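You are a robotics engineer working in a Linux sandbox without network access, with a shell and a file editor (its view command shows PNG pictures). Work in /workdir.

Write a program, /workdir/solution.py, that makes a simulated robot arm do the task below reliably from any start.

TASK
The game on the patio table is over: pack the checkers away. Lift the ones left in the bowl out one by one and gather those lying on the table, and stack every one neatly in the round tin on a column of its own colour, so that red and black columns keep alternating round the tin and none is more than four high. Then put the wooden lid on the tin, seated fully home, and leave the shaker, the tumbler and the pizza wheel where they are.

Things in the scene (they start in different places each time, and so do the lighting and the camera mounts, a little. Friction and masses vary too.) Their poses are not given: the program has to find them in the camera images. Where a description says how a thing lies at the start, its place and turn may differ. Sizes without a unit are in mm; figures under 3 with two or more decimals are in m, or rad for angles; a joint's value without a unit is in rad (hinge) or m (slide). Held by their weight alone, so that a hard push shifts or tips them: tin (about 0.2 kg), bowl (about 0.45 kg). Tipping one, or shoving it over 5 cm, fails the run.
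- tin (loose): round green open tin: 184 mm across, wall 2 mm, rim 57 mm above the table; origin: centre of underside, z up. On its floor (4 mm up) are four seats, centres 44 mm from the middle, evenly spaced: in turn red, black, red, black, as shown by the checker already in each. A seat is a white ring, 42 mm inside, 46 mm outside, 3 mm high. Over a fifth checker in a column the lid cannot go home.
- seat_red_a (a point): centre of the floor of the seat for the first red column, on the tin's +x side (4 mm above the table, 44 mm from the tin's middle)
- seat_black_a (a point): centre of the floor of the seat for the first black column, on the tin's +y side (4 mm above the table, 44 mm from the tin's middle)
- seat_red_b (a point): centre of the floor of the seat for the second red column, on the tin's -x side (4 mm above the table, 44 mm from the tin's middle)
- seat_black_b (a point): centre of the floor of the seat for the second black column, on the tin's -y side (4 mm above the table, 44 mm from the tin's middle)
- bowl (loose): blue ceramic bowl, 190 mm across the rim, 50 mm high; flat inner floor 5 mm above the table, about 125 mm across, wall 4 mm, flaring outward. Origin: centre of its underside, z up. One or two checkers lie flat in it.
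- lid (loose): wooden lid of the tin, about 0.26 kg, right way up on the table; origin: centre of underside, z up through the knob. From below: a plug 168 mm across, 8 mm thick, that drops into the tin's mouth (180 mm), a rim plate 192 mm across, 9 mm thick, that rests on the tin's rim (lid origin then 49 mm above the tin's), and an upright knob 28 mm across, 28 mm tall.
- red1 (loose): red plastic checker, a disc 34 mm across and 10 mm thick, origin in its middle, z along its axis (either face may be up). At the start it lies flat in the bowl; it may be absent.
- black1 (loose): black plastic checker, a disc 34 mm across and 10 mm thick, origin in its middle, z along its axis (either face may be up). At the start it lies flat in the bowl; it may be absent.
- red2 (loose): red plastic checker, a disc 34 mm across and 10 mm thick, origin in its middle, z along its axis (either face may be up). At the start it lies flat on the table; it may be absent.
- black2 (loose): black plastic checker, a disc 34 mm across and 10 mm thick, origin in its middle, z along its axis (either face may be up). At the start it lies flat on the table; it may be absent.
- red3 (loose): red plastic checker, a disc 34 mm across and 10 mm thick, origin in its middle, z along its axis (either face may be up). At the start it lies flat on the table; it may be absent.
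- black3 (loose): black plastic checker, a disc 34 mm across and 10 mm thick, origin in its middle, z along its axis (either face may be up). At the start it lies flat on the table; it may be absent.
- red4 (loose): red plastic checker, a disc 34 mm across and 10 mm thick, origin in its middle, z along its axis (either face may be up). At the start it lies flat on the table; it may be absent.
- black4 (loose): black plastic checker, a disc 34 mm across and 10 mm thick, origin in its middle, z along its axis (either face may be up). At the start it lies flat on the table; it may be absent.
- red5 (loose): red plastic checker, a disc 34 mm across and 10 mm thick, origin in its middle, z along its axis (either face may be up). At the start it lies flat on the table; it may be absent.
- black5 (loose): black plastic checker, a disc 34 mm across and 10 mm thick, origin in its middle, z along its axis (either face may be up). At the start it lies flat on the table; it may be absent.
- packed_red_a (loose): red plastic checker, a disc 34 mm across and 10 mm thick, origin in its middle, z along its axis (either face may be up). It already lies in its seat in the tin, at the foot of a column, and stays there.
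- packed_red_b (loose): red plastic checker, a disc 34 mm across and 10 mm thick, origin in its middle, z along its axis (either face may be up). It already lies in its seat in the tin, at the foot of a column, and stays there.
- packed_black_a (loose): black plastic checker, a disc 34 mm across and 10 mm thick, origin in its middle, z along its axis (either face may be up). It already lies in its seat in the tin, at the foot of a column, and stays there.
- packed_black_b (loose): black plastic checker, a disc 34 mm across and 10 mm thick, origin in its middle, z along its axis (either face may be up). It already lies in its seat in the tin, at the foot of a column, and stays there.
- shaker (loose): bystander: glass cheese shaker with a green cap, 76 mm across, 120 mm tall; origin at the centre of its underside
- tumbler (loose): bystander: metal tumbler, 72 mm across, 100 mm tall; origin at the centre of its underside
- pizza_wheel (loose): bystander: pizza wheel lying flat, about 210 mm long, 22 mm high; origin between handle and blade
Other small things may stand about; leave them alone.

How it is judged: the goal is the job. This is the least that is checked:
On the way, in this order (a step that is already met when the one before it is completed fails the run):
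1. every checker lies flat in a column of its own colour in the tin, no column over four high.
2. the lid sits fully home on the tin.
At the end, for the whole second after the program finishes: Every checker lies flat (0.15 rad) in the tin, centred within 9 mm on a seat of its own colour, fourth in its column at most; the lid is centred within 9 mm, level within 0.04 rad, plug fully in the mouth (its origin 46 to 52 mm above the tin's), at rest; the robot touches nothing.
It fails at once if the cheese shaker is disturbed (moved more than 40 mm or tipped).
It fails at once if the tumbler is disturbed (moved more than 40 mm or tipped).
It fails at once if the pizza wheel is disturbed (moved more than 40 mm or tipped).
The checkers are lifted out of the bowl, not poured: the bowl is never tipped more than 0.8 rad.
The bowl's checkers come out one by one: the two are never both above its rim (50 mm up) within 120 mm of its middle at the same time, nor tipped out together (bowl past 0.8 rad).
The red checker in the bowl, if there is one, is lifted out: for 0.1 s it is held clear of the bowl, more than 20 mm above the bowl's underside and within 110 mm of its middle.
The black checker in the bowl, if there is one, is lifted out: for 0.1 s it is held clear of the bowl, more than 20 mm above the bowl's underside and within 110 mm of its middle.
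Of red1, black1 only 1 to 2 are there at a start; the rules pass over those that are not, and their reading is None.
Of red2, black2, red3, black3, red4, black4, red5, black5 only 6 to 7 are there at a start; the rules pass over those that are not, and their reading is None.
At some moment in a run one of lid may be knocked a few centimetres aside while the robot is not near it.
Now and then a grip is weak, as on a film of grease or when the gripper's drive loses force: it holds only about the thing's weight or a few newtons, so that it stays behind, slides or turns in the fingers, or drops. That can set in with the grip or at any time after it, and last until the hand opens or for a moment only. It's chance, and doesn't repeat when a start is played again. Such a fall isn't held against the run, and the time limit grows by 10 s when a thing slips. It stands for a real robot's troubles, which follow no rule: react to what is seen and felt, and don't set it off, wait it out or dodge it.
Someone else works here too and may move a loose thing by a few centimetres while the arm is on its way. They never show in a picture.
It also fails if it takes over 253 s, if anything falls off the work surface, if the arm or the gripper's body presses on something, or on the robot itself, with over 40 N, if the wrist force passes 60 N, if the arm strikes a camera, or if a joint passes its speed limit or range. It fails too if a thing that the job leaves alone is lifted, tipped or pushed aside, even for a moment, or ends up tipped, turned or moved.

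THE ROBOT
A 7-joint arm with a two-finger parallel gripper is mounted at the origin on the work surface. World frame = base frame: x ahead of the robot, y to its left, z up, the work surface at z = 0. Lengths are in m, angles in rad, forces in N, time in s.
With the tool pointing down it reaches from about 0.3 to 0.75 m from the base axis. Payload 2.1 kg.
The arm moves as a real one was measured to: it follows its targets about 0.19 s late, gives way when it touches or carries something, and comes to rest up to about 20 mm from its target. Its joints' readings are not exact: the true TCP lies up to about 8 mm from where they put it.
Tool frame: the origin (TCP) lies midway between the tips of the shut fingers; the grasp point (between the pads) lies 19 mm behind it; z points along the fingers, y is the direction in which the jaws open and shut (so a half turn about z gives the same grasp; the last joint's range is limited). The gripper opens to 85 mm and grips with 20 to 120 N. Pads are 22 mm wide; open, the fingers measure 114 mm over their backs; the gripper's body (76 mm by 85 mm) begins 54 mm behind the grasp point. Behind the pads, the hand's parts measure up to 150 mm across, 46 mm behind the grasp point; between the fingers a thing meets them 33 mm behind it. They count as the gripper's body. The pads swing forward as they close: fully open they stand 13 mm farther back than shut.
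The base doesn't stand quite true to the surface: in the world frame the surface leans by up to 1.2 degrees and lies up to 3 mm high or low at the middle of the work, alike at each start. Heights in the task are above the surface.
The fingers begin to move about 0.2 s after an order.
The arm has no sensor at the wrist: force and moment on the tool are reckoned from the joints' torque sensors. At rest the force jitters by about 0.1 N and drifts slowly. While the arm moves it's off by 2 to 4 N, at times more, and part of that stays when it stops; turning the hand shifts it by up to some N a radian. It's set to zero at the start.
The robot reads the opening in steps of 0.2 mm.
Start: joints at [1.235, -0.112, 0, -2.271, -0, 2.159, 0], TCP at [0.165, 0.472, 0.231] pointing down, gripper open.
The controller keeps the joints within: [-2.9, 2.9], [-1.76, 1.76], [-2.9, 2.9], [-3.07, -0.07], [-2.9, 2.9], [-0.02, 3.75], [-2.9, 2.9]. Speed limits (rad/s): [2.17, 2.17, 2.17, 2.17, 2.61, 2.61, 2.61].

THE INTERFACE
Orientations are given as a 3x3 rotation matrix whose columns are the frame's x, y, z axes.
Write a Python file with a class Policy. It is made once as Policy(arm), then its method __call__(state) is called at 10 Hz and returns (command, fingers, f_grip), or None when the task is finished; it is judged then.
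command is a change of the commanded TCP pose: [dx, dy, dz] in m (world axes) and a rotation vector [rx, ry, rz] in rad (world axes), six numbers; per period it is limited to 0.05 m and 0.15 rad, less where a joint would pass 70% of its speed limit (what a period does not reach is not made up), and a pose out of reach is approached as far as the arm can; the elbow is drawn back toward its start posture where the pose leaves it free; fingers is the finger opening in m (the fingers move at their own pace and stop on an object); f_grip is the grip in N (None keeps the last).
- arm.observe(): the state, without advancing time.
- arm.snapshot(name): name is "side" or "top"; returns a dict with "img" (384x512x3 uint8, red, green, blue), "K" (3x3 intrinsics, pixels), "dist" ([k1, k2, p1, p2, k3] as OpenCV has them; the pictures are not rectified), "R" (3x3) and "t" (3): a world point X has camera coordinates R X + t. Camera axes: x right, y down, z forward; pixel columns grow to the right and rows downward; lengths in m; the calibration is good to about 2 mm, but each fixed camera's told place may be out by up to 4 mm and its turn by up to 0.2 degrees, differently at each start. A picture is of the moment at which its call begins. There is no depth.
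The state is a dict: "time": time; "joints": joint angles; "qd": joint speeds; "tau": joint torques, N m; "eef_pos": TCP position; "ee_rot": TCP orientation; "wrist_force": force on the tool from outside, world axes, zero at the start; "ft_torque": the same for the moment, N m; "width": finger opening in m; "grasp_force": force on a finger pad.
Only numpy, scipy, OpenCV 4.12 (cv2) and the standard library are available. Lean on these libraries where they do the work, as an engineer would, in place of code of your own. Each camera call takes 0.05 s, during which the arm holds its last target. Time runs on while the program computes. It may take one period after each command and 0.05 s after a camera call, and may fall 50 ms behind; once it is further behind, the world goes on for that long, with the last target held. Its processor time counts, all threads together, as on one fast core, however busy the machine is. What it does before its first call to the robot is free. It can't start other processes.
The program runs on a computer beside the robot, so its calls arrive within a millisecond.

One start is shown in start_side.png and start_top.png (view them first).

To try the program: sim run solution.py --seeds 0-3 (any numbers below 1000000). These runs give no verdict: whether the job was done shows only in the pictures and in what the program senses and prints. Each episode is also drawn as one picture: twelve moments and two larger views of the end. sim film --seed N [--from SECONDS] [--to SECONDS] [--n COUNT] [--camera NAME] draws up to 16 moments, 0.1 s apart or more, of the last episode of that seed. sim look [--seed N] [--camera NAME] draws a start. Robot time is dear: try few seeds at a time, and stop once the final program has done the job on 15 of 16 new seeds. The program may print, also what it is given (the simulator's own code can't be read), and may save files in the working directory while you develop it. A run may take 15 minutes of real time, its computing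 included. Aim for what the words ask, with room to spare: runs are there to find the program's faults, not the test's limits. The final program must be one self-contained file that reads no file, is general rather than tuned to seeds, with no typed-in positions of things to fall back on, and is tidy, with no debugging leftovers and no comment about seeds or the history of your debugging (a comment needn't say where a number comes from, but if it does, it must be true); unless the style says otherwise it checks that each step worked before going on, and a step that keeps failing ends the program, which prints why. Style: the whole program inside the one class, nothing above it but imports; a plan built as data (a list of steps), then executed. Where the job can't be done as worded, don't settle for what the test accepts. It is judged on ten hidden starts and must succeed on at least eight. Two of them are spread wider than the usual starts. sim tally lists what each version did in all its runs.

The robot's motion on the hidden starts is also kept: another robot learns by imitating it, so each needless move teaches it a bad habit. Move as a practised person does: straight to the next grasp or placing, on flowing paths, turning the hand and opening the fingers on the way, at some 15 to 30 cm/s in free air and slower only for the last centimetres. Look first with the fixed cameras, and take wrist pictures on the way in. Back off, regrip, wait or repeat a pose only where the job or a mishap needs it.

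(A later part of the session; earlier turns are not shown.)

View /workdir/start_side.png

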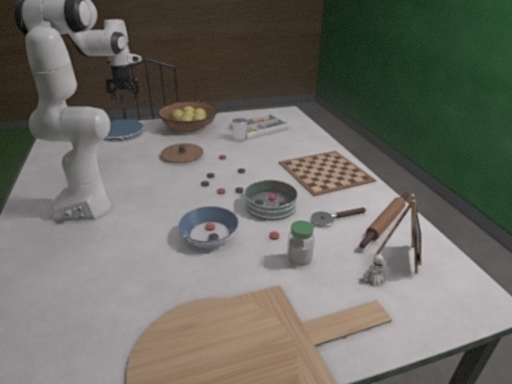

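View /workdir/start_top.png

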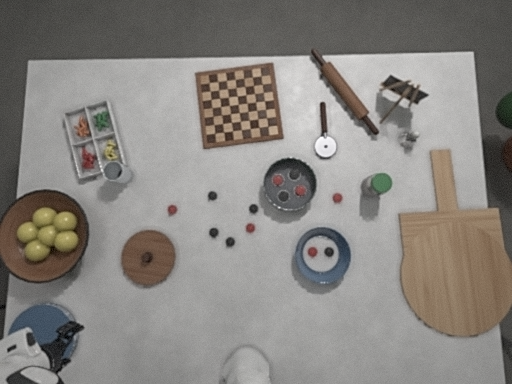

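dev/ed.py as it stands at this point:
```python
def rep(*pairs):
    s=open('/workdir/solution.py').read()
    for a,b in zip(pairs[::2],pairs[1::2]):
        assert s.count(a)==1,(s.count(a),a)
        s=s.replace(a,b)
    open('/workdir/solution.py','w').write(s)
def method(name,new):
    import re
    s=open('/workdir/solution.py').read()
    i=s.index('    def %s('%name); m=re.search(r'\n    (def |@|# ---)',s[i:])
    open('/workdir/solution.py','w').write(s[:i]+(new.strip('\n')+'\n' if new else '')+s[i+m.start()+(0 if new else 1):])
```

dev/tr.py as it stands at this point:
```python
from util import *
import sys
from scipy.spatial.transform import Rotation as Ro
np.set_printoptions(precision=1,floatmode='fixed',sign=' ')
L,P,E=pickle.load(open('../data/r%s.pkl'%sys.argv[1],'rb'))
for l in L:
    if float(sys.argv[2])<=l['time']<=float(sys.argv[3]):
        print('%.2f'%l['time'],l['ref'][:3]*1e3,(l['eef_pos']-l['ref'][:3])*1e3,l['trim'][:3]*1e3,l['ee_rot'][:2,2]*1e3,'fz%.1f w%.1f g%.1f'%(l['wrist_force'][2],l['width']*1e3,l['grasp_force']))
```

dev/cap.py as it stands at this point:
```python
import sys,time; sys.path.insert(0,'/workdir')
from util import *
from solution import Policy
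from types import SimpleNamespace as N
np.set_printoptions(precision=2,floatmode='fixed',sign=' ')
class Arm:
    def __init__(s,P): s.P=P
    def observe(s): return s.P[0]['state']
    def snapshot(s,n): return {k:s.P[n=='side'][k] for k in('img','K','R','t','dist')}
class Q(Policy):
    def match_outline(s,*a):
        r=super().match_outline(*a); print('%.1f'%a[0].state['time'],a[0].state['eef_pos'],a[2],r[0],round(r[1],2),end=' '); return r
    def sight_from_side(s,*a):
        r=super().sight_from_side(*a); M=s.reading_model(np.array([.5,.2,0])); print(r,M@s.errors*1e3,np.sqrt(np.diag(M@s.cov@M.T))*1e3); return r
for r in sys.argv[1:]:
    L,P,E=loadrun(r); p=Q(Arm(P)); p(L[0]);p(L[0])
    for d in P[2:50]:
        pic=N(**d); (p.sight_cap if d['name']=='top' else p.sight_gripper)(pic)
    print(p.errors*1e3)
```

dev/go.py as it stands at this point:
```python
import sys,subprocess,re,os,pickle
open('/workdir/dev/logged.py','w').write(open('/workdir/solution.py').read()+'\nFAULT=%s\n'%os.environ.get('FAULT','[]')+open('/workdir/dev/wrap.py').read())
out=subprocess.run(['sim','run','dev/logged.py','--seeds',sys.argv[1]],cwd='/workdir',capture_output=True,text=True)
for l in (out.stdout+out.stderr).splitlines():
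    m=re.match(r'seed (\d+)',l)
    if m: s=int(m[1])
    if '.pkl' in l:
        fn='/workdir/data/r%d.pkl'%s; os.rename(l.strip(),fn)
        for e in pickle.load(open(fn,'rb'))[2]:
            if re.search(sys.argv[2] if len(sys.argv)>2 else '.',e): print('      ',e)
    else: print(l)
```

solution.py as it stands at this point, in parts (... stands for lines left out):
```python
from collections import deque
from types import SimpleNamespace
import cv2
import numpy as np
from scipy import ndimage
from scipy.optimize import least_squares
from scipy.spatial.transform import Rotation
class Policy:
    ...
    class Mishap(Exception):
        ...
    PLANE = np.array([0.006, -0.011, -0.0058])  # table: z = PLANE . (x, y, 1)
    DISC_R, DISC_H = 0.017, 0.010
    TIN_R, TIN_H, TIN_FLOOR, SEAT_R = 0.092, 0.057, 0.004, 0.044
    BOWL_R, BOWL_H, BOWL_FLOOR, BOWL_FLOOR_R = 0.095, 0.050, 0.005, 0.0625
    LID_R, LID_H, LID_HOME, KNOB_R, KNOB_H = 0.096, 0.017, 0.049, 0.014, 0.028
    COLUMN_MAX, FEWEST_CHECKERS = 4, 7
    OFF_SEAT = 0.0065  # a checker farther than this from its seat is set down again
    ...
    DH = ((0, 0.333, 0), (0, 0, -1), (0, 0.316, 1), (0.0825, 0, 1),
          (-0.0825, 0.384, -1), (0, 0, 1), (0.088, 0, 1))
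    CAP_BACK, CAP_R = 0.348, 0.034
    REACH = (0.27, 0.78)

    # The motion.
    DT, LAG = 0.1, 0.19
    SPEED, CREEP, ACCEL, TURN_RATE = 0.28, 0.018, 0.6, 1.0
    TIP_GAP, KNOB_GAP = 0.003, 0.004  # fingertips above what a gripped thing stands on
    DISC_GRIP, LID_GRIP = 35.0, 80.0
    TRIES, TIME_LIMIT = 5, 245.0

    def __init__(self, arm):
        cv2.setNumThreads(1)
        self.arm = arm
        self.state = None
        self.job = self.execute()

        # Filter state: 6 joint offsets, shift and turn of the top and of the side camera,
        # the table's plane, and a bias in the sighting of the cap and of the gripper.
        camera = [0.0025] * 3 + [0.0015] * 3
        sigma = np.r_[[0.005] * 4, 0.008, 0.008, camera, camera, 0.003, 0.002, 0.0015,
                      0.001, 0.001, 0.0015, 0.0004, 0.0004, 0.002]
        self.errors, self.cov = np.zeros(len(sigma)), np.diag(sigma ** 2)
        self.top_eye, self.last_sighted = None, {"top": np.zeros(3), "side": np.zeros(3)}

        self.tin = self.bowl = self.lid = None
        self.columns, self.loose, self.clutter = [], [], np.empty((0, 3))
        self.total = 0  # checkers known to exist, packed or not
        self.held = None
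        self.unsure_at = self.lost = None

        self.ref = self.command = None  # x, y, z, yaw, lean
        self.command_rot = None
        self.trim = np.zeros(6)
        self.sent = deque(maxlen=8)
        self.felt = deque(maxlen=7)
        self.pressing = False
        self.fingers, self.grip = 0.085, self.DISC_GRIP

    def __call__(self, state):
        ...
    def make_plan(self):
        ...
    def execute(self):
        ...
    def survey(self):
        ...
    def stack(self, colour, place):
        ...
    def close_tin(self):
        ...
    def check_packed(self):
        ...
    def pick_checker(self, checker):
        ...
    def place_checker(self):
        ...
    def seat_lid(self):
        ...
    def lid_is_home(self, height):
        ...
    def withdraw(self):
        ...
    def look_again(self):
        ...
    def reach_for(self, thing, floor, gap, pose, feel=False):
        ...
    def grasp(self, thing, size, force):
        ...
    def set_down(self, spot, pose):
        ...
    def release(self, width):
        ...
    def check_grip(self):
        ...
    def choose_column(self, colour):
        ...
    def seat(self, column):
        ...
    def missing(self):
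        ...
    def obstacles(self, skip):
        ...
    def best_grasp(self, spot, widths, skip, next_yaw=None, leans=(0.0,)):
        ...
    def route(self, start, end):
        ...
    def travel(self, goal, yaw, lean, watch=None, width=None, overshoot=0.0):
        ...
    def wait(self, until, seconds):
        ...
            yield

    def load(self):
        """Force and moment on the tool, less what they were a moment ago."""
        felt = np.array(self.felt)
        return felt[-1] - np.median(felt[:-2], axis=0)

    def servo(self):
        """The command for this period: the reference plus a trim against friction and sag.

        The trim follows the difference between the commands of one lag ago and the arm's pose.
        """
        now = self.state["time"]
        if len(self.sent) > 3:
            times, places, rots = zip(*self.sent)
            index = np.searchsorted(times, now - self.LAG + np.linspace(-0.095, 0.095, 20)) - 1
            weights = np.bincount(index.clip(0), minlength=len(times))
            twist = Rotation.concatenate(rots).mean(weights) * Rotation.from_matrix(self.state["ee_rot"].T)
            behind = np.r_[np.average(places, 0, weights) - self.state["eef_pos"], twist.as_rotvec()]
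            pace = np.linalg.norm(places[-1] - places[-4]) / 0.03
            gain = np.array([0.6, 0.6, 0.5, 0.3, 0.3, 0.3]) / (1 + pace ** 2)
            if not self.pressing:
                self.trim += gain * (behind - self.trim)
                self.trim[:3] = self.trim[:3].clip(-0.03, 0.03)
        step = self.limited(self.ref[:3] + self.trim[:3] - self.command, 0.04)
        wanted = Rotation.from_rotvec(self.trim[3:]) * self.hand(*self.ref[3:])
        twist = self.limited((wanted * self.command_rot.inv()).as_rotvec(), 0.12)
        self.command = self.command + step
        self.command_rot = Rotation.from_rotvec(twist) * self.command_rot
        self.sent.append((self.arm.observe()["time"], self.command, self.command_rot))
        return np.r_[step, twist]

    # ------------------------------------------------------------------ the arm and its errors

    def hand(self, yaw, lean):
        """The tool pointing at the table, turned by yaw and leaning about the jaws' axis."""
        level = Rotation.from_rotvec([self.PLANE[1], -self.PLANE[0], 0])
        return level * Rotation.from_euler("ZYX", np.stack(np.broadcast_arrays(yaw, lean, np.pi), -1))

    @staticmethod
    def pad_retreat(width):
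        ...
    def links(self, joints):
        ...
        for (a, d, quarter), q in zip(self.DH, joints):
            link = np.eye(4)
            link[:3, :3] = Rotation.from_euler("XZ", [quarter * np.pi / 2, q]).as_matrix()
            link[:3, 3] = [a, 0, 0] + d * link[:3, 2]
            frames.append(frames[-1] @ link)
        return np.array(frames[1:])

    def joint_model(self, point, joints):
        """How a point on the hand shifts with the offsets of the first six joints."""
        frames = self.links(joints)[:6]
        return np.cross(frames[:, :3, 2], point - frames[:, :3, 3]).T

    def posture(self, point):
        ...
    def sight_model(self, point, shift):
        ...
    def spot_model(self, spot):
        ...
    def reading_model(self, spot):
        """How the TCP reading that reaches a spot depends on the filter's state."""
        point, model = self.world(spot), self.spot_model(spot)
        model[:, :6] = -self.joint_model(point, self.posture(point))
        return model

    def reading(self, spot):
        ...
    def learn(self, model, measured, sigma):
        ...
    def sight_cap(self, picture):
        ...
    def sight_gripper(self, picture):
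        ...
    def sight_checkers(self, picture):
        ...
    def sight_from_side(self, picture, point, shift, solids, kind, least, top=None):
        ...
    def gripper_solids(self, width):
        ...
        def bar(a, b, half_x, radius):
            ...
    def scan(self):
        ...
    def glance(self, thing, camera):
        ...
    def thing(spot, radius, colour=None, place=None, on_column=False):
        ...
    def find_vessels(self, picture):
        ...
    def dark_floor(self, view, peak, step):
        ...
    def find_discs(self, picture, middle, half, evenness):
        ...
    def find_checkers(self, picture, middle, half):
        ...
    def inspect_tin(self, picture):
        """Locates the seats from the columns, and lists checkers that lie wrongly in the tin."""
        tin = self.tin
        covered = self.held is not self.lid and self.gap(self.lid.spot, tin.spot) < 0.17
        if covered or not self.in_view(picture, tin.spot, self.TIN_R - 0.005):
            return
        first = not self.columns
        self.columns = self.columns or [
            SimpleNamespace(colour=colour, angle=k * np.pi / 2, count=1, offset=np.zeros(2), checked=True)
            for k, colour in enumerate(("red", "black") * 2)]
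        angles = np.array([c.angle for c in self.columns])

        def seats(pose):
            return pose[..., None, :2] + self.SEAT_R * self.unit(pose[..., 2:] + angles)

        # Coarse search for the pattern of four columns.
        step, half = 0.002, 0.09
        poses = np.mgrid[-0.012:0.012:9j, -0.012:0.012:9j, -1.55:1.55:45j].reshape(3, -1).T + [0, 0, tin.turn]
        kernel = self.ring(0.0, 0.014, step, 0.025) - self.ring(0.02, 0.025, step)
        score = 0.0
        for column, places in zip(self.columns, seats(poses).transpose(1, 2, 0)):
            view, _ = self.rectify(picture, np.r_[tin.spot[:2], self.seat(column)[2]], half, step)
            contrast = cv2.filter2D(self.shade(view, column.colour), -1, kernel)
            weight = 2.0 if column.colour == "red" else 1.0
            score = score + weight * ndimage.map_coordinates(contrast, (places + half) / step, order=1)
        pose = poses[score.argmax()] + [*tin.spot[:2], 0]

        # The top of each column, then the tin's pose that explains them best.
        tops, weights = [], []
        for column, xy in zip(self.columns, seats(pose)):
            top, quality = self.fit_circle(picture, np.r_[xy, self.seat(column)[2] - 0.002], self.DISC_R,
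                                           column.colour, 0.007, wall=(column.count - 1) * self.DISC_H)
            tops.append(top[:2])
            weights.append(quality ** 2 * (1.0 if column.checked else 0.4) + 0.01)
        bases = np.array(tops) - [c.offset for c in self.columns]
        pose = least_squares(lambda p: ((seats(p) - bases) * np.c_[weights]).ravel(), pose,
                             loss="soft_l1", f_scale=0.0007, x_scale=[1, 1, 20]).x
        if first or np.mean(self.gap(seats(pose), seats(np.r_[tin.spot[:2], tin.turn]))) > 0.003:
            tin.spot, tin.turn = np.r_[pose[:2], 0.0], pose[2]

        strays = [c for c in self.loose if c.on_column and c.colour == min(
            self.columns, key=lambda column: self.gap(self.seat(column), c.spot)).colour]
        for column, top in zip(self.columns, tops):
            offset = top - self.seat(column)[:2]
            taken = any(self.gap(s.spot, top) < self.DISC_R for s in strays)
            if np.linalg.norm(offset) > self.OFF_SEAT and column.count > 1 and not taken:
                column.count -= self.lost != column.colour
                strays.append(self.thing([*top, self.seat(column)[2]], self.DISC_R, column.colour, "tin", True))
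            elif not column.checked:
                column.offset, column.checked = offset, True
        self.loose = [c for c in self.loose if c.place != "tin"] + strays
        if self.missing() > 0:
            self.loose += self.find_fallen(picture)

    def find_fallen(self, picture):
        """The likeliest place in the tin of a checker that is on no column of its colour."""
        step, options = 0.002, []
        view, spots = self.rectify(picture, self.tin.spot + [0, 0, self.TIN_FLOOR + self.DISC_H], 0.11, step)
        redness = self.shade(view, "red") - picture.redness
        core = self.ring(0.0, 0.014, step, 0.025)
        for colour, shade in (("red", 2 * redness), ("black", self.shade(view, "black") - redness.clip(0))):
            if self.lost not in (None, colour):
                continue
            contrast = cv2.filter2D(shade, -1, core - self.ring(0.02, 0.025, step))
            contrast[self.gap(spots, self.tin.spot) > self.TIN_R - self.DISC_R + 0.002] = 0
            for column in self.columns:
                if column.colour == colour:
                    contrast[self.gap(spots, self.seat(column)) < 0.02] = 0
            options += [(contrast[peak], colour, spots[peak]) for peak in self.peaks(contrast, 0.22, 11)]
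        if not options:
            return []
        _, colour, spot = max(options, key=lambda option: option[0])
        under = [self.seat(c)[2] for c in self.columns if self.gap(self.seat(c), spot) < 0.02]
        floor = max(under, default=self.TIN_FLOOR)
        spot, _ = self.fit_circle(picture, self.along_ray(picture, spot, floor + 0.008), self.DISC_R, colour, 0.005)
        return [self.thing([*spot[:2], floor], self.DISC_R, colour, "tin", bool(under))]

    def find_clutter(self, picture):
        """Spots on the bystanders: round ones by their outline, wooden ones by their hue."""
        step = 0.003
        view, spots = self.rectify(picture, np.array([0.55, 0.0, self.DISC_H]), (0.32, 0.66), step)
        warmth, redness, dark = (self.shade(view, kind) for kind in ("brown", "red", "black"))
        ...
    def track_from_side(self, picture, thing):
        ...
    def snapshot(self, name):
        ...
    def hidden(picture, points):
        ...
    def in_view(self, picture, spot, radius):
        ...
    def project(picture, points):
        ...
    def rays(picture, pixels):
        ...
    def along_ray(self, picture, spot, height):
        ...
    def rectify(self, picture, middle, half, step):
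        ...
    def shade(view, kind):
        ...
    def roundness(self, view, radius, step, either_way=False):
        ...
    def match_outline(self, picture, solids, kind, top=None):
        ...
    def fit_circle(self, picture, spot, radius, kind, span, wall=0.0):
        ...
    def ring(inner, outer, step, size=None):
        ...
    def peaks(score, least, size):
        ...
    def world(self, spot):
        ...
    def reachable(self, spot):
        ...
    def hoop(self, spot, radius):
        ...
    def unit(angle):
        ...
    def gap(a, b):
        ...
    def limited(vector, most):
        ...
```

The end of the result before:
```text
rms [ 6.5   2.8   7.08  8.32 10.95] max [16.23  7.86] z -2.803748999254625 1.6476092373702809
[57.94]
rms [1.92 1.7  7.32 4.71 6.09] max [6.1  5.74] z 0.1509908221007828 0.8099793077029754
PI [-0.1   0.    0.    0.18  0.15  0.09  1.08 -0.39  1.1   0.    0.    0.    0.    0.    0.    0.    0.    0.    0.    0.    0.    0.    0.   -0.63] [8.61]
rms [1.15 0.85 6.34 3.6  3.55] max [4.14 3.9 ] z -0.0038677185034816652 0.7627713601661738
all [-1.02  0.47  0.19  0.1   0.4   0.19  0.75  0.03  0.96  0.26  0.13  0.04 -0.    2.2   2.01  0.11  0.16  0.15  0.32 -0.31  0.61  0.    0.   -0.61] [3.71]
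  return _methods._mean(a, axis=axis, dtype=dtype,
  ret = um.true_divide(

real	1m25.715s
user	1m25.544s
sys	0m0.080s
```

```bash
cd /workdir/dev; python3 - <<'E'
from ed import *
method('servo','''
    def servo(self):
        """The command for this period: the reference plus a trim against friction and lag.

        Feedback compares the arm's pose with the reference of one lag ago, and fades at speed.
        """
        state, place, rot = self.state, self.ref[:3].copy(), self.hand(*self.ref[3:])
        if len(self.sent) > 2 and not self.pressing:
            times, places, rots = zip(*self.sent)
            index = np.searchsorted(times, state["time"] - self.LAG + np.linspace(-0.095, 0.095, 20)) - 1
            weights = np.bincount(index.clip(0), minlength=len(times))
            twist = Rotation.concatenate(rots).mean(weights) * Rotation.from_matrix(state["ee_rot"].T)
            error = np.r_[np.average(places, 0, weights) - state["eef_pos"], twist.as_rotvec()]
            error /= 1 + (np.linalg.norm(place - places[-3]) / 0.012) ** 2
            jacobian = self.jacobian(state["eef_pos"], state["joints"])
            to_joints = np.linalg.pinv(jacobian)
            advance = to_joints @ np.r_[place - places[-1], (rot * rots[-1].inv()).as_rotvec()]
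            self.sliding = np.clip(self.sliding + 200 * advance + 20 * to_joints @ error, -1, 1)
            self.integral = np.clip(self.integral + self.GAIN_I * error, -self.MOST_I, self.MOST_I)
            self.trim = (self.integral + self.GAIN_P * error
                         + jacobian @ (self.FRICTION * self.sliding + self.LEAD * advance))
        step = self.limited(place + self.trim[:3] - self.command, 0.04)
        twist = self.limited((Rotation.from_rotvec(self.trim[3:]) * rot * self.command_rot.inv()).as_rotvec(), 0.12)
        self.command = self.command + step
        self.command_rot = Rotation.from_rotvec(twist) * self.command_rot
        self.sent.append((self.arm.observe()["time"], place, rot))
        return np.r_[step, twist]
''')
method('joint_model','''
    def jacobian(self, point, joints):
        frames = self.links(joints)
        return np.c_[np.cross(frames[:, :3, 2], point - frames[:, :3, 3]), frames[:, :3, 2]].T

    def joint_model(self, point, joints):
        """How a point on the hand shifts with the offsets of the first six joints."""
        return self.jacobian(point, joints)[:3, :6]
''')
rep('''    TIP_GAP, KNOB''','''    FRICTION = np.array([0.0028, 0.0014, 0.0006, 0.0, 0.02, 0.018, 0.02])  # rad of target per joint
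    LEAD = np.array([0.1, 0.16, 0.15, 0.3, 0.0, 0.5, 0.0])  # periods
    GAIN_P = np.array([0.8, 0.8, 0.0, 0.9, 0.9, 0.9])
    GAIN_I = np.array([0.08, 0.08, 0.2, 0.1, 0.1, 0.1])
    MOST_I = np.array([0.03, 0.03, 0.03, 0.1, 0.1, 0.5])
    TIP_GAP, KNOB''','''        self.trim = np.zeros(6)
''','''        self.trim, self.integral = np.zeros(6), np.zeros(6)
        self.sliding = np.zeros(7)  # the way each joint is meant to slide, -1 to 1
''','''        if self.missing() > 0:
            self.loose += self.find_fallen(picture)
''','''        if self.missing() > 0:
            self.loose += self.find_fallen(picture)
        elif not strays:
            self.tidy_tin = (picture, tin.spot)
''','self.unsure_at = self.lost = None','self.unsure_at = self.lost = self.tidy_tin = None')
method('find_fallen','''
    def find_fallen(self, picture):
        """A checker that is in the tin now, on no column of its colour, and was not there before."""
        step, level, options = 0.002, [0, 0, self.TIN_FLOOR + self.DISC_H], []
        view, spots = self.rectify(picture, self.tin.spot + level, 0.11, step)
        before, _ = self.rectify(self.tidy_tin[0], self.tidy_tin[1] + level, 0.11, step)
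        kernel = self.ring(0.0, 0.014, step, 0.025) - self.ring(0.02, 0.025, step)
        for colour, weight in (("red", 2.0), ("black", 1.0)):
            now, then = (weight * cv2.filter2D(self.shade(v, colour), -1, kernel) for v in (view, before))
            contrast = np.minimum(now, now - then)
            contrast[self.gap(spots, self.tin.spot) > self.TIN_R - self.DISC_R + 0.004] = 0
            for column in self.columns:
                if column.colour == colour:
                    contrast[self.gap(spots, self.seat(column)) < 0.018] = 0
            options += [(contrast[peak], colour, spots[peak]) for peak in self.peaks(contrast, 0.18, 11)]
        if not options:
            return []
        _, colour, spot = max(options, key=lambda option: option[0])
        under = [self.seat(c)[2] for c in self.columns if self.gap(self.seat(c), spot) < 0.018]
        floor = max(under, default=self.TIN_FLOOR)
        spot, _ = self.fit_circle(picture, self.along_ray(picture, spot, floor + 0.008), self.DISC_R, colour, 0.005)
        return [self.thing([*spot[:2], floor], self.DISC_R, colour, "tin", bool(under))]
''')
s=open('wrap.py').read()
s=s.replace("            fn=","            for p in s.P: p['img']=cv2.imencode('.jpg',p['img'],[1,98,cv2.IMWRITE_JPEG_SAMPLING_FACTOR,cv2.IMWRITE_JPEG_SAMPLING_FACTOR_444])[1]\n            s.P=s.P if len(s.P)<330 else s.P[:2]+s.P[-328:]\n            fn=")
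open('wrap.py','w').write(s)
E
sed -i "s/if '.pkl' in l/if l.endswith('.pkl')/" go.py; time timeout 1200 python3 go.py 0-1 'touch|close|held|down|COLS|TIN|SIDE|MISS|pose'
```

```text
seed 0: ran (87.73 s, 0.33 s of it while the program computed)
  peaks (forces smoothed over 0.04 s; joint_speed as a share of its limit): {'wrist_N': 8.32, 'joint_speed': 0.56}; upsets: ['lid knocked at 43.5 s']
  printed:
    73.3 s, close_tin: the tin is not under the lid
    76.5 s, close_tin: the tin is not under the lid
    79.7 s, close_tin: the tin is not under the lid
    82.9 s, close_tin: the tin is not under the lid
    86.1 s, close_tin: the tin is not under the lid
    Stopping: this step failed 5 times.
       0.0 COLS r1[0. 0.] b1[0. 0.] r1[0. 0.] b1[0. 0.]
       0.0 TIN shift [ 3.6 -1.3  0. ]
       0.3 pose [440.5 265.9   8. ] yaw 1.66 lean 0.0 w 50 room 7.9
       4.0 touch innov [0.]
       4.0 close black bowl [-1.1 -0.4 -3. ]
       4.5 held [-0.6 -0.  -0.6] 32.1 35.9
       4.5 pose [596.2 102.1  17. ] yaw 1.69 lean 0.0 w 46 room 8.3
       8.1 down early -1.8 err [-0.2  0.9] corr [ 5.8 -0.   4.6] load [-0.7 -0.1  4.8 -0.   0.3 -0. ]
       8.4 pose [434.2 317.7   8. ] yaw 1.67 lean 0.0 w 56 room 10.2
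       8.8 SIDE red [-5.9  2.2  0. ]
       9.3 SIDE red [-5.9  2.2  0. ]
       9.8 SIDE red [-5.9  2.2  0. ]
       10.3 SIDE red [-6.3  0.3  0. ]
       10.6 SIDE red [-5.9  2.2  0. ]
       10.9 close red bowl [-0.5  0.7  4.8]
       11.0 COLS r1[0. 0.] b2*[-0.8 -0.6] r1[0. 0.] b1[0. 0.]
       11.4 held [-0.1 -0.   1.4] 32.0 34.7
       11.4 pose [556.8  53.9  17. ] yaw 0.10 lean 0.0 w 46 room 8.8
       15.2 down early -2.0 err [-0.1  1.3] corr [ 6.2 -0.3  4.1] load [-1.4 -0.7  4.2 -0.1  0.3  0. ]
       15.5 pose [580.4 215.3   3. ] yaw -0.68 lean 0.0 w 56 room 11.0
       17.0 SIDE red [7.3 3.3 0. ]
       17.7 close red table [-0.8 -1.2  5.8]
       17.8 COLS r1[0. 0.] b2[-0.8 -0.6] r2*[-0.1 -1.7] b1[0. 0.]
       18.2 held [-0.2  0.   2.6] 31.8 34.7
       18.2 pose [644.4  62.8  17. ] yaw 0.18 lean 0.0 w 46 room 8.3
       21.3 down early -1.4 err [ 0.7 -0.5] corr [ 5.7 -1.4  4.3] load [-1.1 -0.1  3.8 -0.   0.2  0. ]
       21.6 pose [ 619.5 -101.4    3. ] yaw -0.64 lean 0.0 w 56 room 11.0
       24.1 close red table [-0.   1.8  2. ]
       24.6 held [0.1 0.  2.5] 31.5 34.6
       24.6 pose [644.4  62.8  27. ] yaw 0.18 lean 0.0 w 46 room 8.3
       27.2 down early 0.3 err [-0.7 -0.6] corr [ 5.9 -0.9  4.3] load [-1.  -0.5  8.6 -0.1  0.4 -0. ]
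       27.5 pose [ 622.7 -276.5    3. ] yaw 0.14 lean 0.0 w 56 room 11.0
       31.0 touch innov [-2.5]
       31.0 close red table [-0.1  1.  -4.5]
       31.1 COLS r3*[-0.1  0. ] b2[-0.8 -0.6] r2[-0.1 -1.7] b1[0. 0.]
       31.6 held [-0.2 -0.  -0.9] 32.1 35.1
       31.6 pose [556.8  53.9  27. ] yaw 0.10 lean 0.0 w 46 room 8.8
       35.9 down early 0.4 err [2.8 0. ] corr [ 5.7 -1.3  3. ] load [-1.4 -0.4  3.6  0.   0.3  0. ]
       36.2 pose [ 465.7 -256.4    3. ] yaw 0.06 lean 0.0 w 56 room 11.0
       39.3 close red table [-1.7  0.8  1.2]
       39.4 COLS r3[-0.1  0. ] b2[-0.8 -0.6] r3*[-1.7 -0.1] b1[0. 0.]
       39.8 held [-0.3  0.   2. ] 31.8 34.7
       39.8 pose [556.8  53.9  37. ] yaw 0.10 lean 0.0 w 46 room 13.0
       43.2 down early -0.3 err [ 0.5 -0.6] corr [ 5.5 -1.7  3. ] load [-1.2 -0.   4.1  0.1  0.3  0. ]
       43.5 pose [446.8  18.5   3. ] yaw -0.44 lean 0.0 w 56 room 11.0
       45.4 close black table [-1.6 -0.4  4.7]
       45.9 held [-0.2  0.   2.3] 31.8 34.7
       45.9 pose [605.1  14.6  17. ] yaw -1.50 lean 0.0 w 46 room 8.5
       48.9 down early -0.5 err [-1.1  0.6] corr [ 5.6 -1.8  2.9] load [-0.9  0.3  4.9 -0.1  0.1  0. ]
       49.2 pose [537.7 -91.6   3. ] yaw -1.45 lean 0.0 w 56 room 11.0
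       51.2 close black table [ 0.9 -1.3  6.2]
       51.7 held [-1.   0.   2.7] 31.8 34.7
       51.7 pose [605.1  14.6  27. ] yaw -1.50 lean 0.0 w 46 room 9.6
       54.0 down early -0.2 err [-1.   0.1] corr [ 5.5 -1.8  2.9] load [-1.8 -0.5  6.3 -0.   0.5 -0. ]
       54.3 pose [580.1 301.    3. ] yaw -0.56 lean 0.0 w 56 room 11.0
       57.2 close black table [-0.5 -2.5  4.3]
       57.3 COLS r3[-0.1  0. ] b2[-0.8 -0.6] r4*[-1.8 -1.4] b3*[ 0.  -1.4]
       57.7 held [-1.4 -0.   2.4] 31.8 34.7
       57.7 pose [596.2 102.1  27. ] yaw -1.43 lean 0.0 w 46 room 8.4
       61.7 down early -0.9 err [2.3 1. ] corr [ 5.2 -1.9  3.2] load [-1.6  0.7  4.2  0.2  0.4  0. ]
       62.0 pose [ 422.1 -436.9   21. ] yaw -1.44 lean 0.0 w 60 room 13.0
       66.2 COLS r3[-0.1  0. ] b3*[-0.1 -4.1] r4[-1.8 -1.4] b3[ 0.  -1.4]
       66.2 close None None [  -94.6 -1011.1    24.6]
       66.9 held [-992.1   -0.    15.7] 25.8 79.1
       73.3 down early None err [-227.9  297.5] corr [ 5.2 -2.9  3.2] load [-0.2 -0.1  0.1  0.   0.  -0. ]
       76.5 down early None err [-245.2  314.6] corr [ 5.2 -2.9  3.2] load [-0.4 -0.3  0.2 -0.1  0.  -0. ]
       79.7 down early None err [-261.2  333.2] corr [ 5.2 -2.9  3.2] load [-0.8  0.2  0.9  0.   0.1  0. ]
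       82.9 down early None err [-277.3  354.3] corr [ 5.2 -2.9  3.2] load [ 0.1  0.2  0.2  0.  -0.   0. ]
       86.1 down early None err [-292.9  373.9] corr [ 5.2 -2.9  3.2] load [ 0.5  0.7  0.4  0.1 -0.1  0. ]
seed 1: ran (51.18 s, 0.33 s of it while the program computed)
  peaks (forces smoothed over 0.04 s; joint_speed as a share of its limit): {'wrist_N': 11.74, 'joint_speed': 0.44}; upsets: ['lid knocked at 35.9 s']
  printed:
    23.1 s, stack black tin: the fingers did not come down where expected
    28.6 s, stack black tin: the fingers did not come down where expected
    34.5 s, stack black tin: the fingers did not come down where expected
    43.7 s, stack black tin: the fingers closed to 53 mm
    49.6 s, stack black tin: the fingers did not come down where expected
    Stopping: this step failed 5 times.
       0.0 COLS r1[0. 0.] b1[0. 0.] r1[0. 0.] b1[0. 0.]
       0.0 TIN shift [4.6 0.1 0. ]
       0.2 pose [524.  395.5   8. ] yaw 0.57 lean 0.0 w 56 room 11.0
       4.2 touch innov [2.5]
       4.2 close black bowl [-1.8  0.4 -4.1]
       4.8 held [ 0.7 -0.  -0.7] 32.1 36.4
       4.8 pose [657.8 159.8  17. ] yaw 1.28 lean 0.0 w 46 room 8.5
       8.2 down early -1.8 err [-1.5  0.4] corr [ 7.4 -2.5  5. ] load [-2.1 -0.2  7.3 -0.1  0.4  0. ]
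       8.5 pose [573.9 277.7   3. ] yaw 1.97 lean 0.0 w 56 room 11.0
       10.7 close black table [1.5 0.4 5. ]
       10.8 COLS r1[0. 0.] b2*[-0.7  0.6] r1[0. 0.] b1[0. 0.]
       11.2 held [ 0.4 -0.   2.6] 31.6 34.7
       11.2 pose [629.9  76.4  17. ] yaw 1.24 lean 0.0 w 46 room 9.4
       14.5 down early -5.5 err [1.4 1. ] corr [ 7.3 -3.3  4.6] load [-1.   0.   3.5 -0.   0.   0.1]
       14.8 pose [493.8 209.5   3. ] yaw 1.20 lean 0.0 w 56 room 11.0
       17.4 close black table [-1.6 -1.   2.3]
       17.5 COLS r1[0. 0.] b2[-0.7  0.6] r1[0. 0.] b1*[-0.3 -0.8]
       17.9 held [ 0.7 -0.   2.9] 31.6 34.8
       17.9 pose [657.8 159.8  27. ] yaw 1.28 lean 0.0 w 46 room 8.6
       20.7 down early -1.2 err [-0.4 -1.1] corr [ 7.1 -2.9  4.9] load [ 0.2 -1.1  3.6  0.   0.  -0.1]
       21.1 pose [607.3  61.9   7. ] yaw 1.06 lean 0.0 w 44 room -5.8
       25.4 COLS r1[0. 0.] b3*[-0.2 -0.4] r1[0. 0.] b1[-0.3 -0.8]
       25.4 pose [673.4 147.8   7. ] yaw 1.02 lean 0.0 w 56 room -8.9
       31.1 pose [679.6 148.9   7. ] yaw 1.02 lean 0.0 w 56 room -9.1
       37.0 pose [680.5 148.6   7. ] yaw 1.01 lean 0.0 w 56 room -8.9
       41.2 close black tin [-1.6 -0.4 -4.2]
       46.3 TIN shift [17.7 -5.2  0. ]
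       46.3 pose [692.8 142.2   7. ] yaw 1.16 lean 0.0 w 50 room -9.0
seed 0 drawn, picture: /workdir/pics/film_33_0.png
seed 1 drawn, picture: /workdir/pics/film_33_1.png
2 run

real	2m9.619s
user	0m0.455s
sys	0m0.026s
```

```bash
cd /workdir/dev; python3 tr.py 1 13 15.2; echo; python3 tr.py 0 21.2 27.6;echo; python3 tr.py 0 34.2 36.2; python3 cap.py 0 | cut -c1-130 | head -24
```

```text
13.00 [ 637.2   72.9   31.9] [ 3.4 -3.4 20.1] [ 6.7  1.6 -1.3] [11.2 -3.0] fz0.8 w31.6 g34.7
13.10 [ 637.1   72.8   27.7] [ 2.6 -2.5 14.4] [ 6.3  1.8 -1.2] [ 8.8 -4.4] fz-0.0 w31.6 g34.7
13.25 [ 637.1   72.8   24.7] [ 1.4 -0.8  7.3] [ 6.1  1.5 -1.0] [ 6.3 -5.2] fz0.8 w31.6 g34.7
13.35 [ 637.1   72.8   22.5] [ 1.0 -0.1  5.9] [ 5.9  1.2 -0.8] [ 5.7 -5.3] fz1.2 w31.6 g34.7
13.50 [ 637.1   72.8   20.7] [ 0.8  0.9  4.5] [ 5.8  0.6 -0.7] [ 5.8 -5.2] fz1.8 w33.7 g2.8
13.60 [ 637.0   72.8   18.9] [ 0.7  1.2  4.8] [ 5.8  0.1 -0.8] [ 5.8 -4.8] fz0.9 w33.7 g2.1
13.70 [ 637.0   72.8   17.1] [ 0.6  1.4  5.3] [ 5.8 -0.2 -0.9] [ 5.7 -4.0] fz0.5 w33.7 g2.1
13.80 [ 637.0   72.8   15.3] [ 0.5  1.3  5.5] [ 5.8 -0.3 -1.1] [ 5.5 -3.0] fz-0.4 w33.7 g2.1
13.90 [ 637.0   72.8   13.5] [ 0.4  1.1  5.5] [ 5.9 -0.4 -1.3] [ 5.4 -2.0] fz-0.6 w33.7 g2.1
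14.00 [ 637.0   72.8   11.7] [ 0.3  1.1  5.4] [ 5.9 -0.6 -1.5] [ 5.3 -1.7] fz0.3 w33.7 g2.2
14.10 [ 637.0   72.8    9.9] [ 0.2  1.1  5.3] [ 5.9 -0.7 -1.7] [ 5.7 -2.9] fz0.8 w33.7 g2.7
14.20 [ 637.0   72.8    8.1] [ 0.2  1.0  5.4] [ 6.0 -0.8 -1.8] [ 6.1 -4.6] fz1.1 w33.9 g2.3
14.30 [ 637.0   72.8    6.3] [ 0.9  1.0  6.7] [ 5.4 -0.8 -2.2] [ 8.9 -5.7] fz2.6 w34.0 g1.4
14.40 [ 637.0   72.8    4.5] [ 1.2  1.0  8.4] [ 5.1 -0.9 -2.9] [10.1 -5.6] fz3.8 w34.0 g2.1
14.50 [ 637.0   72.8   14.8] [ 1.4  1.0 -2.0] [ 5.1 -0.9 -2.9] [10.8 -4.9] fz4.3 w34.0 g2.6
14.60 [ 637.0   72.8   14.8] [ 1.7  0.9 -2.1] [ 5.1 -0.9 -2.9] [11.6 -4.6] fz4.9 w34.0 g2.9
14.70 [ 637.0   72.8   14.8] [ 1.9  0.8 -1.9] [ 5.1 -0.9 -2.9] [12.1 -5.0] fz2.7 w34.0 g1.7
14.80 [ 637.0   72.8   20.8] [ 1.7  0.9 -8.3] [-5.8 -2.0 -3.3] [11.5 -5.2] fz0.2 w45.5 g0.0
14.90 [ 637.0   72.8   32.8] [  1.6   0.9 -20.4] [-6.2 -2.3 -2.6] [11.3 -5.3] fz0.2 w46.0 g0.0
15.00 [ 637.0   72.8   50.8] [ -0.9   0.5 -39.1] [-6.8 -2.9 -1.8] [ 2.3 -7.6] fz-0.1 w46.0 g0.3
15.15 [ 632.1   77.6   72.8] [  0.4  -4.9 -56.9] [-8.9 -1.8 -1.9] [-11.8 -12.4] fz-0.8 w46.0 g0.0

21.26 [ 650.3   61.5   18.9] [ 0.7 -0.5 -2.0] [ 8.9  0.7 -1.8] [ 10.3 -15.0] fz4.6 w31.8 g35.0
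21.36 [ 650.3   61.5   18.9] [ 1.1 -0.3 -2.0] [ 8.9  0.7 -1.8] [ 11.0 -13.6] fz4.7 w31.8 g35.0
21.46 [ 650.3   61.5   18.9] [ 1.4 -0.2 -1.8] [ 8.9  0.7 -1.8] [ 11.5 -12.5] fz0.8 w31.8 g34.7
21.56 [ 650.3   61.5   24.9] [ 1.4 -0.0 -7.8] [-2.4 -0.9 -2.3] [ 11.4 -11.7] fz0.2 w44.8 g0.0
21.66 [ 650.3   61.5   36.9] [  1.3   0.0 -19.8] [-3.0 -0.8 -1.6] [ 11.3 -11.3] fz-0.1 w46.0 g0.0
21.76 [ 650.3   61.5   54.9] [ -0.5  -0.2 -38.1] [-3.7 -0.6 -0.8] [  3.8 -12.2] fz-0.2 w46.0 g0.0
21.91 [ 648.8   51.6   75.4] [ -1.3   9.3 -54.6] [-4.7 -1.5 -0.8] [ -9.8 -14.1] fz-0.9 w46.0 g0.0
22.01 [ 645.5   29.9   83.8] [  2.2  30.8 -54.4] [-3.3 -3.0 -2.4] [-13.6 -14.6] fz-2.3 w46.0 g0.0
22.16 [ 642.0    6.6   86.6] [  6.8  49.2 -33.2] [ 4.4 -2.1 -0.8] [-14.9 -10.3] fz-1.2 w46.0 g0.0
22.26 [638.5 -16.9  87.0] [ 12.5  62.1 -18.1] [ 8.0 -1.9  0.0] [-8.2 -9.4] fz0.0 w46.0 g0.0
22.41 [635.0 -40.3  86.9] [17.7 56.3 -5.5] [ 8.1 -2.2  0.3] [ 5.2 -9.9] fz0.1 w51.8 g0.0
22.51 [631.3 -63.8  85.2] [19.6 59.8 -1.7] [ 8.4 -2.3  0.2] [ 6.3 -8.5] fz0.1 w55.9 g0.0
22.66 [627.9 -86.5  79.4] [ 18.8  51.1   3.1] [ 8.9 -2.6 -0.7] [ 6.2 -9.1] fz0.1 w55.9 g0.0
22.76 [ 625.4 -102.8   63.4] [ 18.4  49.5  17.6] [10.4 -2.3 -2.6] [ 6.2 -8.8] fz1.3 w55.9 g0.0
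22.91 [ 625.3 -103.8   45.4] [ 13.1  22.4  31.9] [11.2 -0.4 -2.5] [ 7.7 -9.7] fz0.5 w55.9 g0.0
23.01 [ 625.4 -103.7   32.3] [  9.6   8.1  40.3] [10.4 -0.2 -1.9] [12.4 -7.9] fz2.0 w55.9 g0.0
23.16 [ 625.4 -103.7   22.9] [ 5.5 -2.4 32.5] [ 9.7 -0.0 -1.6] [15.6 -8.0] fz-0.4 w55.9 g0.0
23.26 [ 625.5 -103.6   16.2] [ 3.9 -2.9 26.0] [ 9.2  0.3 -1.4] [ 12.5 -10.6] fz0.6 w55.9 g0.0
23.41 [ 625.6 -103.6   11.3] [ 2.5 -0.4 14.0] [ 8.7  0.2 -1.3] [  8.1 -12.6] fz-0.5 w55.9 g0.0
23.51 [ 625.8 -103.4    7.9] [  1.6   1.0  10.3] [ 8.4 -0.2 -1.1] [  6.3 -12.6] fz0.4 w55.9 g0.0
23.66 [ 625.9 -103.3    5.4] [ 1.0  2.3  6.2] [ 8.1 -1.1 -0.9] [  5.8 -10.1] fz0.1 w55.9 g0.0
23.76 [ 626.0 -103.3    5.4] [ 0.7  2.3  3.7] [ 7.5 -1.7 -0.7] [ 6.0 -8.2] fz0.4 w55.9 g0.0
23.86 [ 626.0 -103.3    5.4] [ 0.5  2.2  1.8] [ 7.5 -2.3 -0.8] [ 6.5 -6.0] fz-0.4 w55.9 g0.0
23.96 [ 626.0 -103.3    5.3] [ 0.2  2.0  0.4] [ 7.8 -2.7 -0.9] [ 6.1 -4.0] fz-0.9 w55.9 g0.0
24.06 [ 626.0 -103.3    5.3] [-0.0  1.8 -0.2] [ 7.9 -2.9 -0.8] [ 5.8 -3.7] fz-1.4 w55.9 g0.0
24.16 [ 626.0 -103.3    5.3] [ 0.1  1.5 -0.2] [ 7.8 -2.8 -0.8] [ 5.7 -6.4] fz-0.6 w55.9 g0.0
24.36 [ 626.0 -103.3    5.3] [ 0.3  1.5 -0.2] [ 7.6 -3.0 -0.7] [  5.8 -10.6] fz-0.1 w42.8 g0.0
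24.46 [ 626.0 -103.3    5.3] [ 0.8  1.5  0.3] [ 7.2 -3.1 -0.8] [  6.8 -11.0] fz0.2 w31.5 g34.7
24.56 [ 626.0 -103.3   11.3] [ 0.9  1.5 -5.7] [-2.9 -1.1 -1.8] [ 7.3 -9.4] fz-0.5 w31.5 g34.6
24.66 [ 626.0 -103.3   23.3] [  0.8   1.3 -17.9] [-3.9 -0.8 -1.2] [ 7.4 -7.3] fz2.1 w31.5 g34.9
24.76 [ 626.0 -103.3   41.3] [  0.2   1.0 -35.8] [-4.9 -0.7 -0.6] [ 4.6 -7.3] fz0.0 w31.5 g34.7
24.91 [ 626.2 -101.7   65.1] [ -3.5  -0.4 -56.5] [-5.7 -0.1  0.2] [-10.3 -10.2] fz-1.4 w31.5 g34.7
25.01 [628.8 -84.4  80.1] [ -6.7 -17.8 -63.9] [-3.5  3.6 -0.4] [-16.6 -12.7] fz-3.1 w31.5 g34.7
25.16 [632.1 -61.5  85.5] [ -8.6 -38.7 -44.3] [-1.7  3.5 -1.1] [-21.5 -17.4] fz-1.2 w31.5 g34.7
25.26 [635.6 -38.1  86.9] [ -9.5 -54.5 -27.6] [-1.1  3.3 -1.4] [-17.2 -17.2] fz-0.7 w31.5 g34.7
25.41 [639.0 -14.6  87.0] [ -7.6 -51.1  -9.0] [-1.0  2.9 -1.8] [ -7.0 -11.7] fz0.4 w31.5 g34.7
25.51 [ 642.5    8.8   86.5] [ -8.9 -55.8  -4.5] [-1.1  2.6 -2.6] [ -4.2 -10.6] fz0.6 w31.5 g34.7
25.66 [ 645.9   32.1   83.5] [-11.0 -48.6  -1.3] [-0.6  2.3 -3.1] [ -4.6 -10.1] fz-0.1 w31.5 g34.7
25.76 [ 648.7   51.1   76.1] [-13.5 -49.8   6.3] [ 8.6  1.8 -1.0] [ -5.3 -11.3] fz0.5 w31.5 g34.7
25.91 [ 650.1   60.6   64.9] [-12.5 -31.1  16.8] [10.7  1.1 -1.1] [ -3.6 -11.5] fz-0.1 w31.5 g34.7
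26.01 [ 650.3   62.0   54.4] [ -9.8 -17.5  25.6] [10.5 -0.8 -1.3] [ -0.1 -13.9] fz1.3 w31.5 g34.7
26.16 [ 650.3   62.0   46.6] [-4.0 -0.6 25.1] [ 9.9 -1.0 -1.1] [ 11.1 -14.3] fz-0.5 w31.5 g34.7
26.26 [ 650.3   61.9   41.1] [-2.4  3.2 21.9] [ 9.6 -1.2 -1.0] [ 12.8 -14.4] fz-0.2 w31.5 g34.7
26.41 [ 650.3   61.9   37.0] [-2.3  3.3 12.1] [ 9.6 -1.4 -0.9] [  9.6 -12.4] fz0.1 w31.5 g34.7
26.51 [ 650.2   61.9   34.1] [-2.2  3.0  8.6] [ 9.8 -1.8 -0.7] [  7.5 -11.6] fz0.6 w31.5 g34.7
26.66 [ 650.2   61.9   32.1] [-1.8  1.7  4.8] [ 9.8 -1.6 -0.6] [  6.2 -11.6] fz-0.4 w31.5 g34.7
26.76 [ 650.2   61.9   30.3] [-1.3  0.9  4.5] [ 9.7 -1.3 -0.4] [  6.2 -11.9] fz-0.5 w31.5 g34.7
26.86 [ 650.2   61.9   28.5] [-1.0  0.0  4.7] [ 9.6 -0.7 -0.5] [  6.5 -12.3] fz-0.3 w31.5 g34.7
26.96 [ 650.2   61.9   26.7] [-0.8 -0.7  5.0] [ 9.5 -0.2 -0.6] [  6.8 -13.3] fz-0.3 w31.5 g34.7
27.06 [ 650.2   61.9   24.9] [-0.7 -0.8  5.2] [ 9.5  0.0 -0.7] [  6.9 -14.6] fz-0.5 w31.5 g34.7
27.16 [ 650.2   61.9   30.4] [-0.7 -0.6 -2.0] [ 9.5  0.0 -0.7] [  7.2 -15.9] fz8.3 w31.5 g35.5
27.26 [ 650.2   61.9   30.4] [-0.1 -0.3 -1.9] [ 9.5  0.0 -0.7] [  8.7 -17.2] fz0.9 w31.5 g34.8
27.36 [ 650.2   61.9   30.4] [ 0.2 -0.3 -1.7] [ 9.5  0.0 -0.7] [  9.3 -18.5] fz-0.9 w31.5 g34.7
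27.46 [ 650.2   61.9   36.4] [ 0.6 -0.5 -7.4] [-2.0 -1.4 -1.1] [ 10.1 -19.8] fz0.0 w44.6 g0.0
27.56 [ 650.2   61.9   48.4] [  0.9  -0.7 -19.3] [-3.0 -0.8 -0.5] [ 10.8 -21.0] fz0.1 w46.0 g0.0

34.26 [ 562.7   52.6   27.2] [ 3.1  1.3  8.0] [ 7.1 -1.6 -0.7] [  6.6 -10.7] fz0.7 w32.1 g34.7
34.41 [ 562.7   52.6   25.4] [ 2.7  0.9  5.4] [ 6.7 -1.5 -0.8] [  5.7 -10.3] fz-0.0 w32.1 g34.7
34.51 [ 562.7   52.6   23.6] [ 2.6  0.7  5.3] [ 6.5 -1.5 -0.9] [  5.6 -10.1] fz1.5 w32.1 g34.7
34.61 [ 562.7   52.6   23.6] [ 2.7  0.5  3.8] [ 5.7 -1.4 -0.9] [  5.9 -10.1] fz1.1 w32.1 g34.7
34.71 [ 562.7   52.6   23.6] [ 2.7  0.3  2.2] [ 5.4 -1.3 -1.2] [  6.3 -10.5] fz1.9 w32.1 g34.7
34.81 [ 562.7   52.6   21.8] [ 2.4  0.2  2.6] [ 5.8 -1.2 -1.6] [  5.5 -11.2] fz1.4 w32.1 g34.7
34.91 [ 562.7   52.6   21.8] [ 2.1  0.2  1.8] [ 5.5 -1.3 -1.3] [  4.9 -12.0] fz1.6 w32.1 g34.8
35.01 [ 562.7   52.6   21.8] [ 2.4  0.4  1.8] [ 5.0 -1.4 -1.5] [  6.7 -12.4] fz1.4 w32.1 g34.8
35.11 [ 562.7   52.6   21.8] [ 2.6  0.3  1.8] [ 4.6 -1.3 -1.8] [  7.8 -12.8] fz1.4 w32.1 g34.8
35.21 [ 562.7   52.6   21.8] [ 2.7  0.2  1.8] [ 4.4 -1.2 -2.1] [  7.9 -13.2] fz1.5 w32.1 g34.8
35.31 [ 562.7   52.6   21.8] [ 2.7  0.2  1.8] [ 4.2 -1.2 -2.5] [  7.9 -13.4] fz1.7 w32.1 g34.8
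35.41 [ 562.7   52.6   21.8] [ 2.7  0.2  1.8] [ 4.0 -1.2 -2.8] [  7.9 -13.7] fz1.8 w32.1 g34.9
35.51 [ 562.7   52.6   21.8] [ 2.7  0.1  1.7] [ 3.7 -1.1 -3.1] [  8.1 -13.9] fz2.0 w32.1 g34.9
35.61 [ 562.7   52.6   21.8] [ 2.7  0.0  1.7] [ 3.5 -0.9 -3.5] [  8.3 -14.1] fz2.4 w32.1 g34.9
35.71 [ 562.7   52.6   20.0] [ 2.8 -0.0  3.5] [ 3.5 -0.8 -4.2] [  8.6 -14.2] fz2.7 w32.1 g34.9
35.81 [ 562.7   52.6   18.2] [ 2.8 -0.0  5.3] [ 3.4 -0.8 -4.5] [  8.7 -14.2] fz3.2 w32.1 g35.0
35.91 [ 562.7   52.6   25.4] [ 2.8  0.0 -2.0] [ 3.4 -0.8 -4.5] [  9.3 -13.8] fz5.6 w32.1 g35.2
36.01 [ 562.7   52.6   25.4] [ 2.8  0.1 -2.0] [ 3.4 -0.8 -4.5] [  9.6 -13.6] fz6.8 w32.1 g35.2
36.11 [ 562.7   52.6   25.4] [ 3.0 -0.0 -2.0] [ 3.4 -0.8 -4.5] [ 10.1 -13.4] fz5.7 w32.1 g35.1
0.0 [ 0.16  0.47  0.23] red [-0.40  0.45] 0.41 False [ 0.00  0.00  0.00] [ 5.13  5.22  3.59]
0.0 [ 0.16  0.47  0.23] red [-0.30  0.65] 0.41 False [ 0.00  0.00  0.00] [ 5.13  5.22  3.59]
0.0 [ 0.16  0.47  0.23] red [-4.60 -1.15] 0.09 False [ 0.00  0.00  0.00] [ 5.13  5.22  3.59]
0.0 [ 0.16  0.47  0.23] red [-0.35  0.40] 0.39 False [ 0.00  0.00  0.00] [ 5.13  5.22  3.59]
0.0 [ 0.16  0.47  0.23] black [-0.20  1.15] 0.67 True [-0.63 -0.80 -0.34] [ 4.72  5.10  3.57]
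0.0 [ 0.16  0.47  0.23] black [-0.20  0.90] 0.67 True [-0.65 -0.84 -0.37] [ 4.71  5.08  3.56]
0.0 [ 0.16  0.47  0.23] black [-0.45  0.60] 0.68 True [-0.63 -0.87 -0.35] [ 4.71  5.08  3.56]
2.8 [ 0.44  0.27  0.07] black [-1.10  2.65] 0.46 True [ 5.27  0.58  4.27] [ 1.81  2.24  2.43]
3.0 [ 0.44  0.27  0.04] black [-1.20  2.35] 0.51 True [ 5.70  0.60  4.58] [ 1.54  2.23  2.26]
3.3 [ 0.44  0.26  0.02] black [-1.10  2.15] 0.5 True [ 5.59  0.60  4.49] [ 1.43  2.22  2.18]
4.2 [ 0.45  0.27  0.00] black [-1.10  1.90] 0.49 True [ 5.34  0.52  4.08] [ 1.33  2.16  2.07]
5.0 [ 0.44  0.27  0.02] black [-1.15  1.90] 0.49 True [ 5.32  0.48  4.02] [ 1.30  2.16  2.04]
5.5 [ 0.49  0.22  0.08] black [-1.35  2.10] 0.53 True [ 5.47  0.49  4.00] [ 1.27  2.15  2.03]
6.0 [ 0.56  0.14  0.09] black [-1.60  2.00] 0.63 True [ 5.80  1.01  3.83] [ 1.21  2.05  2.00]
6.5 [ 0.60  0.10  0.04] black [-1.60  1.35] 0.55 True [ 5.86  1.49  3.29] [ 1.16  1.97  1.94]
6.7 [ 0.60  0.10  0.03] black [-1.35  1.35] 0.48 True [ 5.65  1.35  3.01] [ 1.12  1.97  1.92]
9.3 [ 0.57  0.16  0.08] black [-1.65  2.05] 0.65 True [ 5.76  1.49  2.83] [ 1.11  1.93  1.88]
9.8 [ 0.50  0.26  0.08] black [-1.15  2.35] 0.49 True [ 5.77  1.56  2.84] [ 1.11  1.90  1.87]
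10.3 [ 0.44  0.33  0.05] black [-0.85  2.45] 0.41 False [ 5.68  1.51  2.53] [ 1.10  1.90  1.86]
10.6 [ 0.44  0.32  0.02] black [-0.85  2.20] 0.39 False [ 5.68  1.51  2.53] [ 1.10  1.90  1.86]
11.1 [ 0.44  0.32  0.00] black [-1.10  2.35] 0.42 True [ 5.69  1.47  2.59] [ 1.09  1.88  1.83]
12.4 [ 0.46  0.28  0.08] black [-1.40  2.20] 0.49 True [ 5.64  1.27  2.54] [ 1.09  1.86  1.82]
12.9 [ 0.50  0.20  0.08] black [-1.40  1.85] 0.52 True [ 5.64  1.24  2.51] [ 1.09  1.86  1.82]
13.4 [ 0.53  0.13  0.08] black [-1.45  1.40] 0.61 True [ 5.59  1.17  2.46] [ 1.07  1.84  1.81]
```

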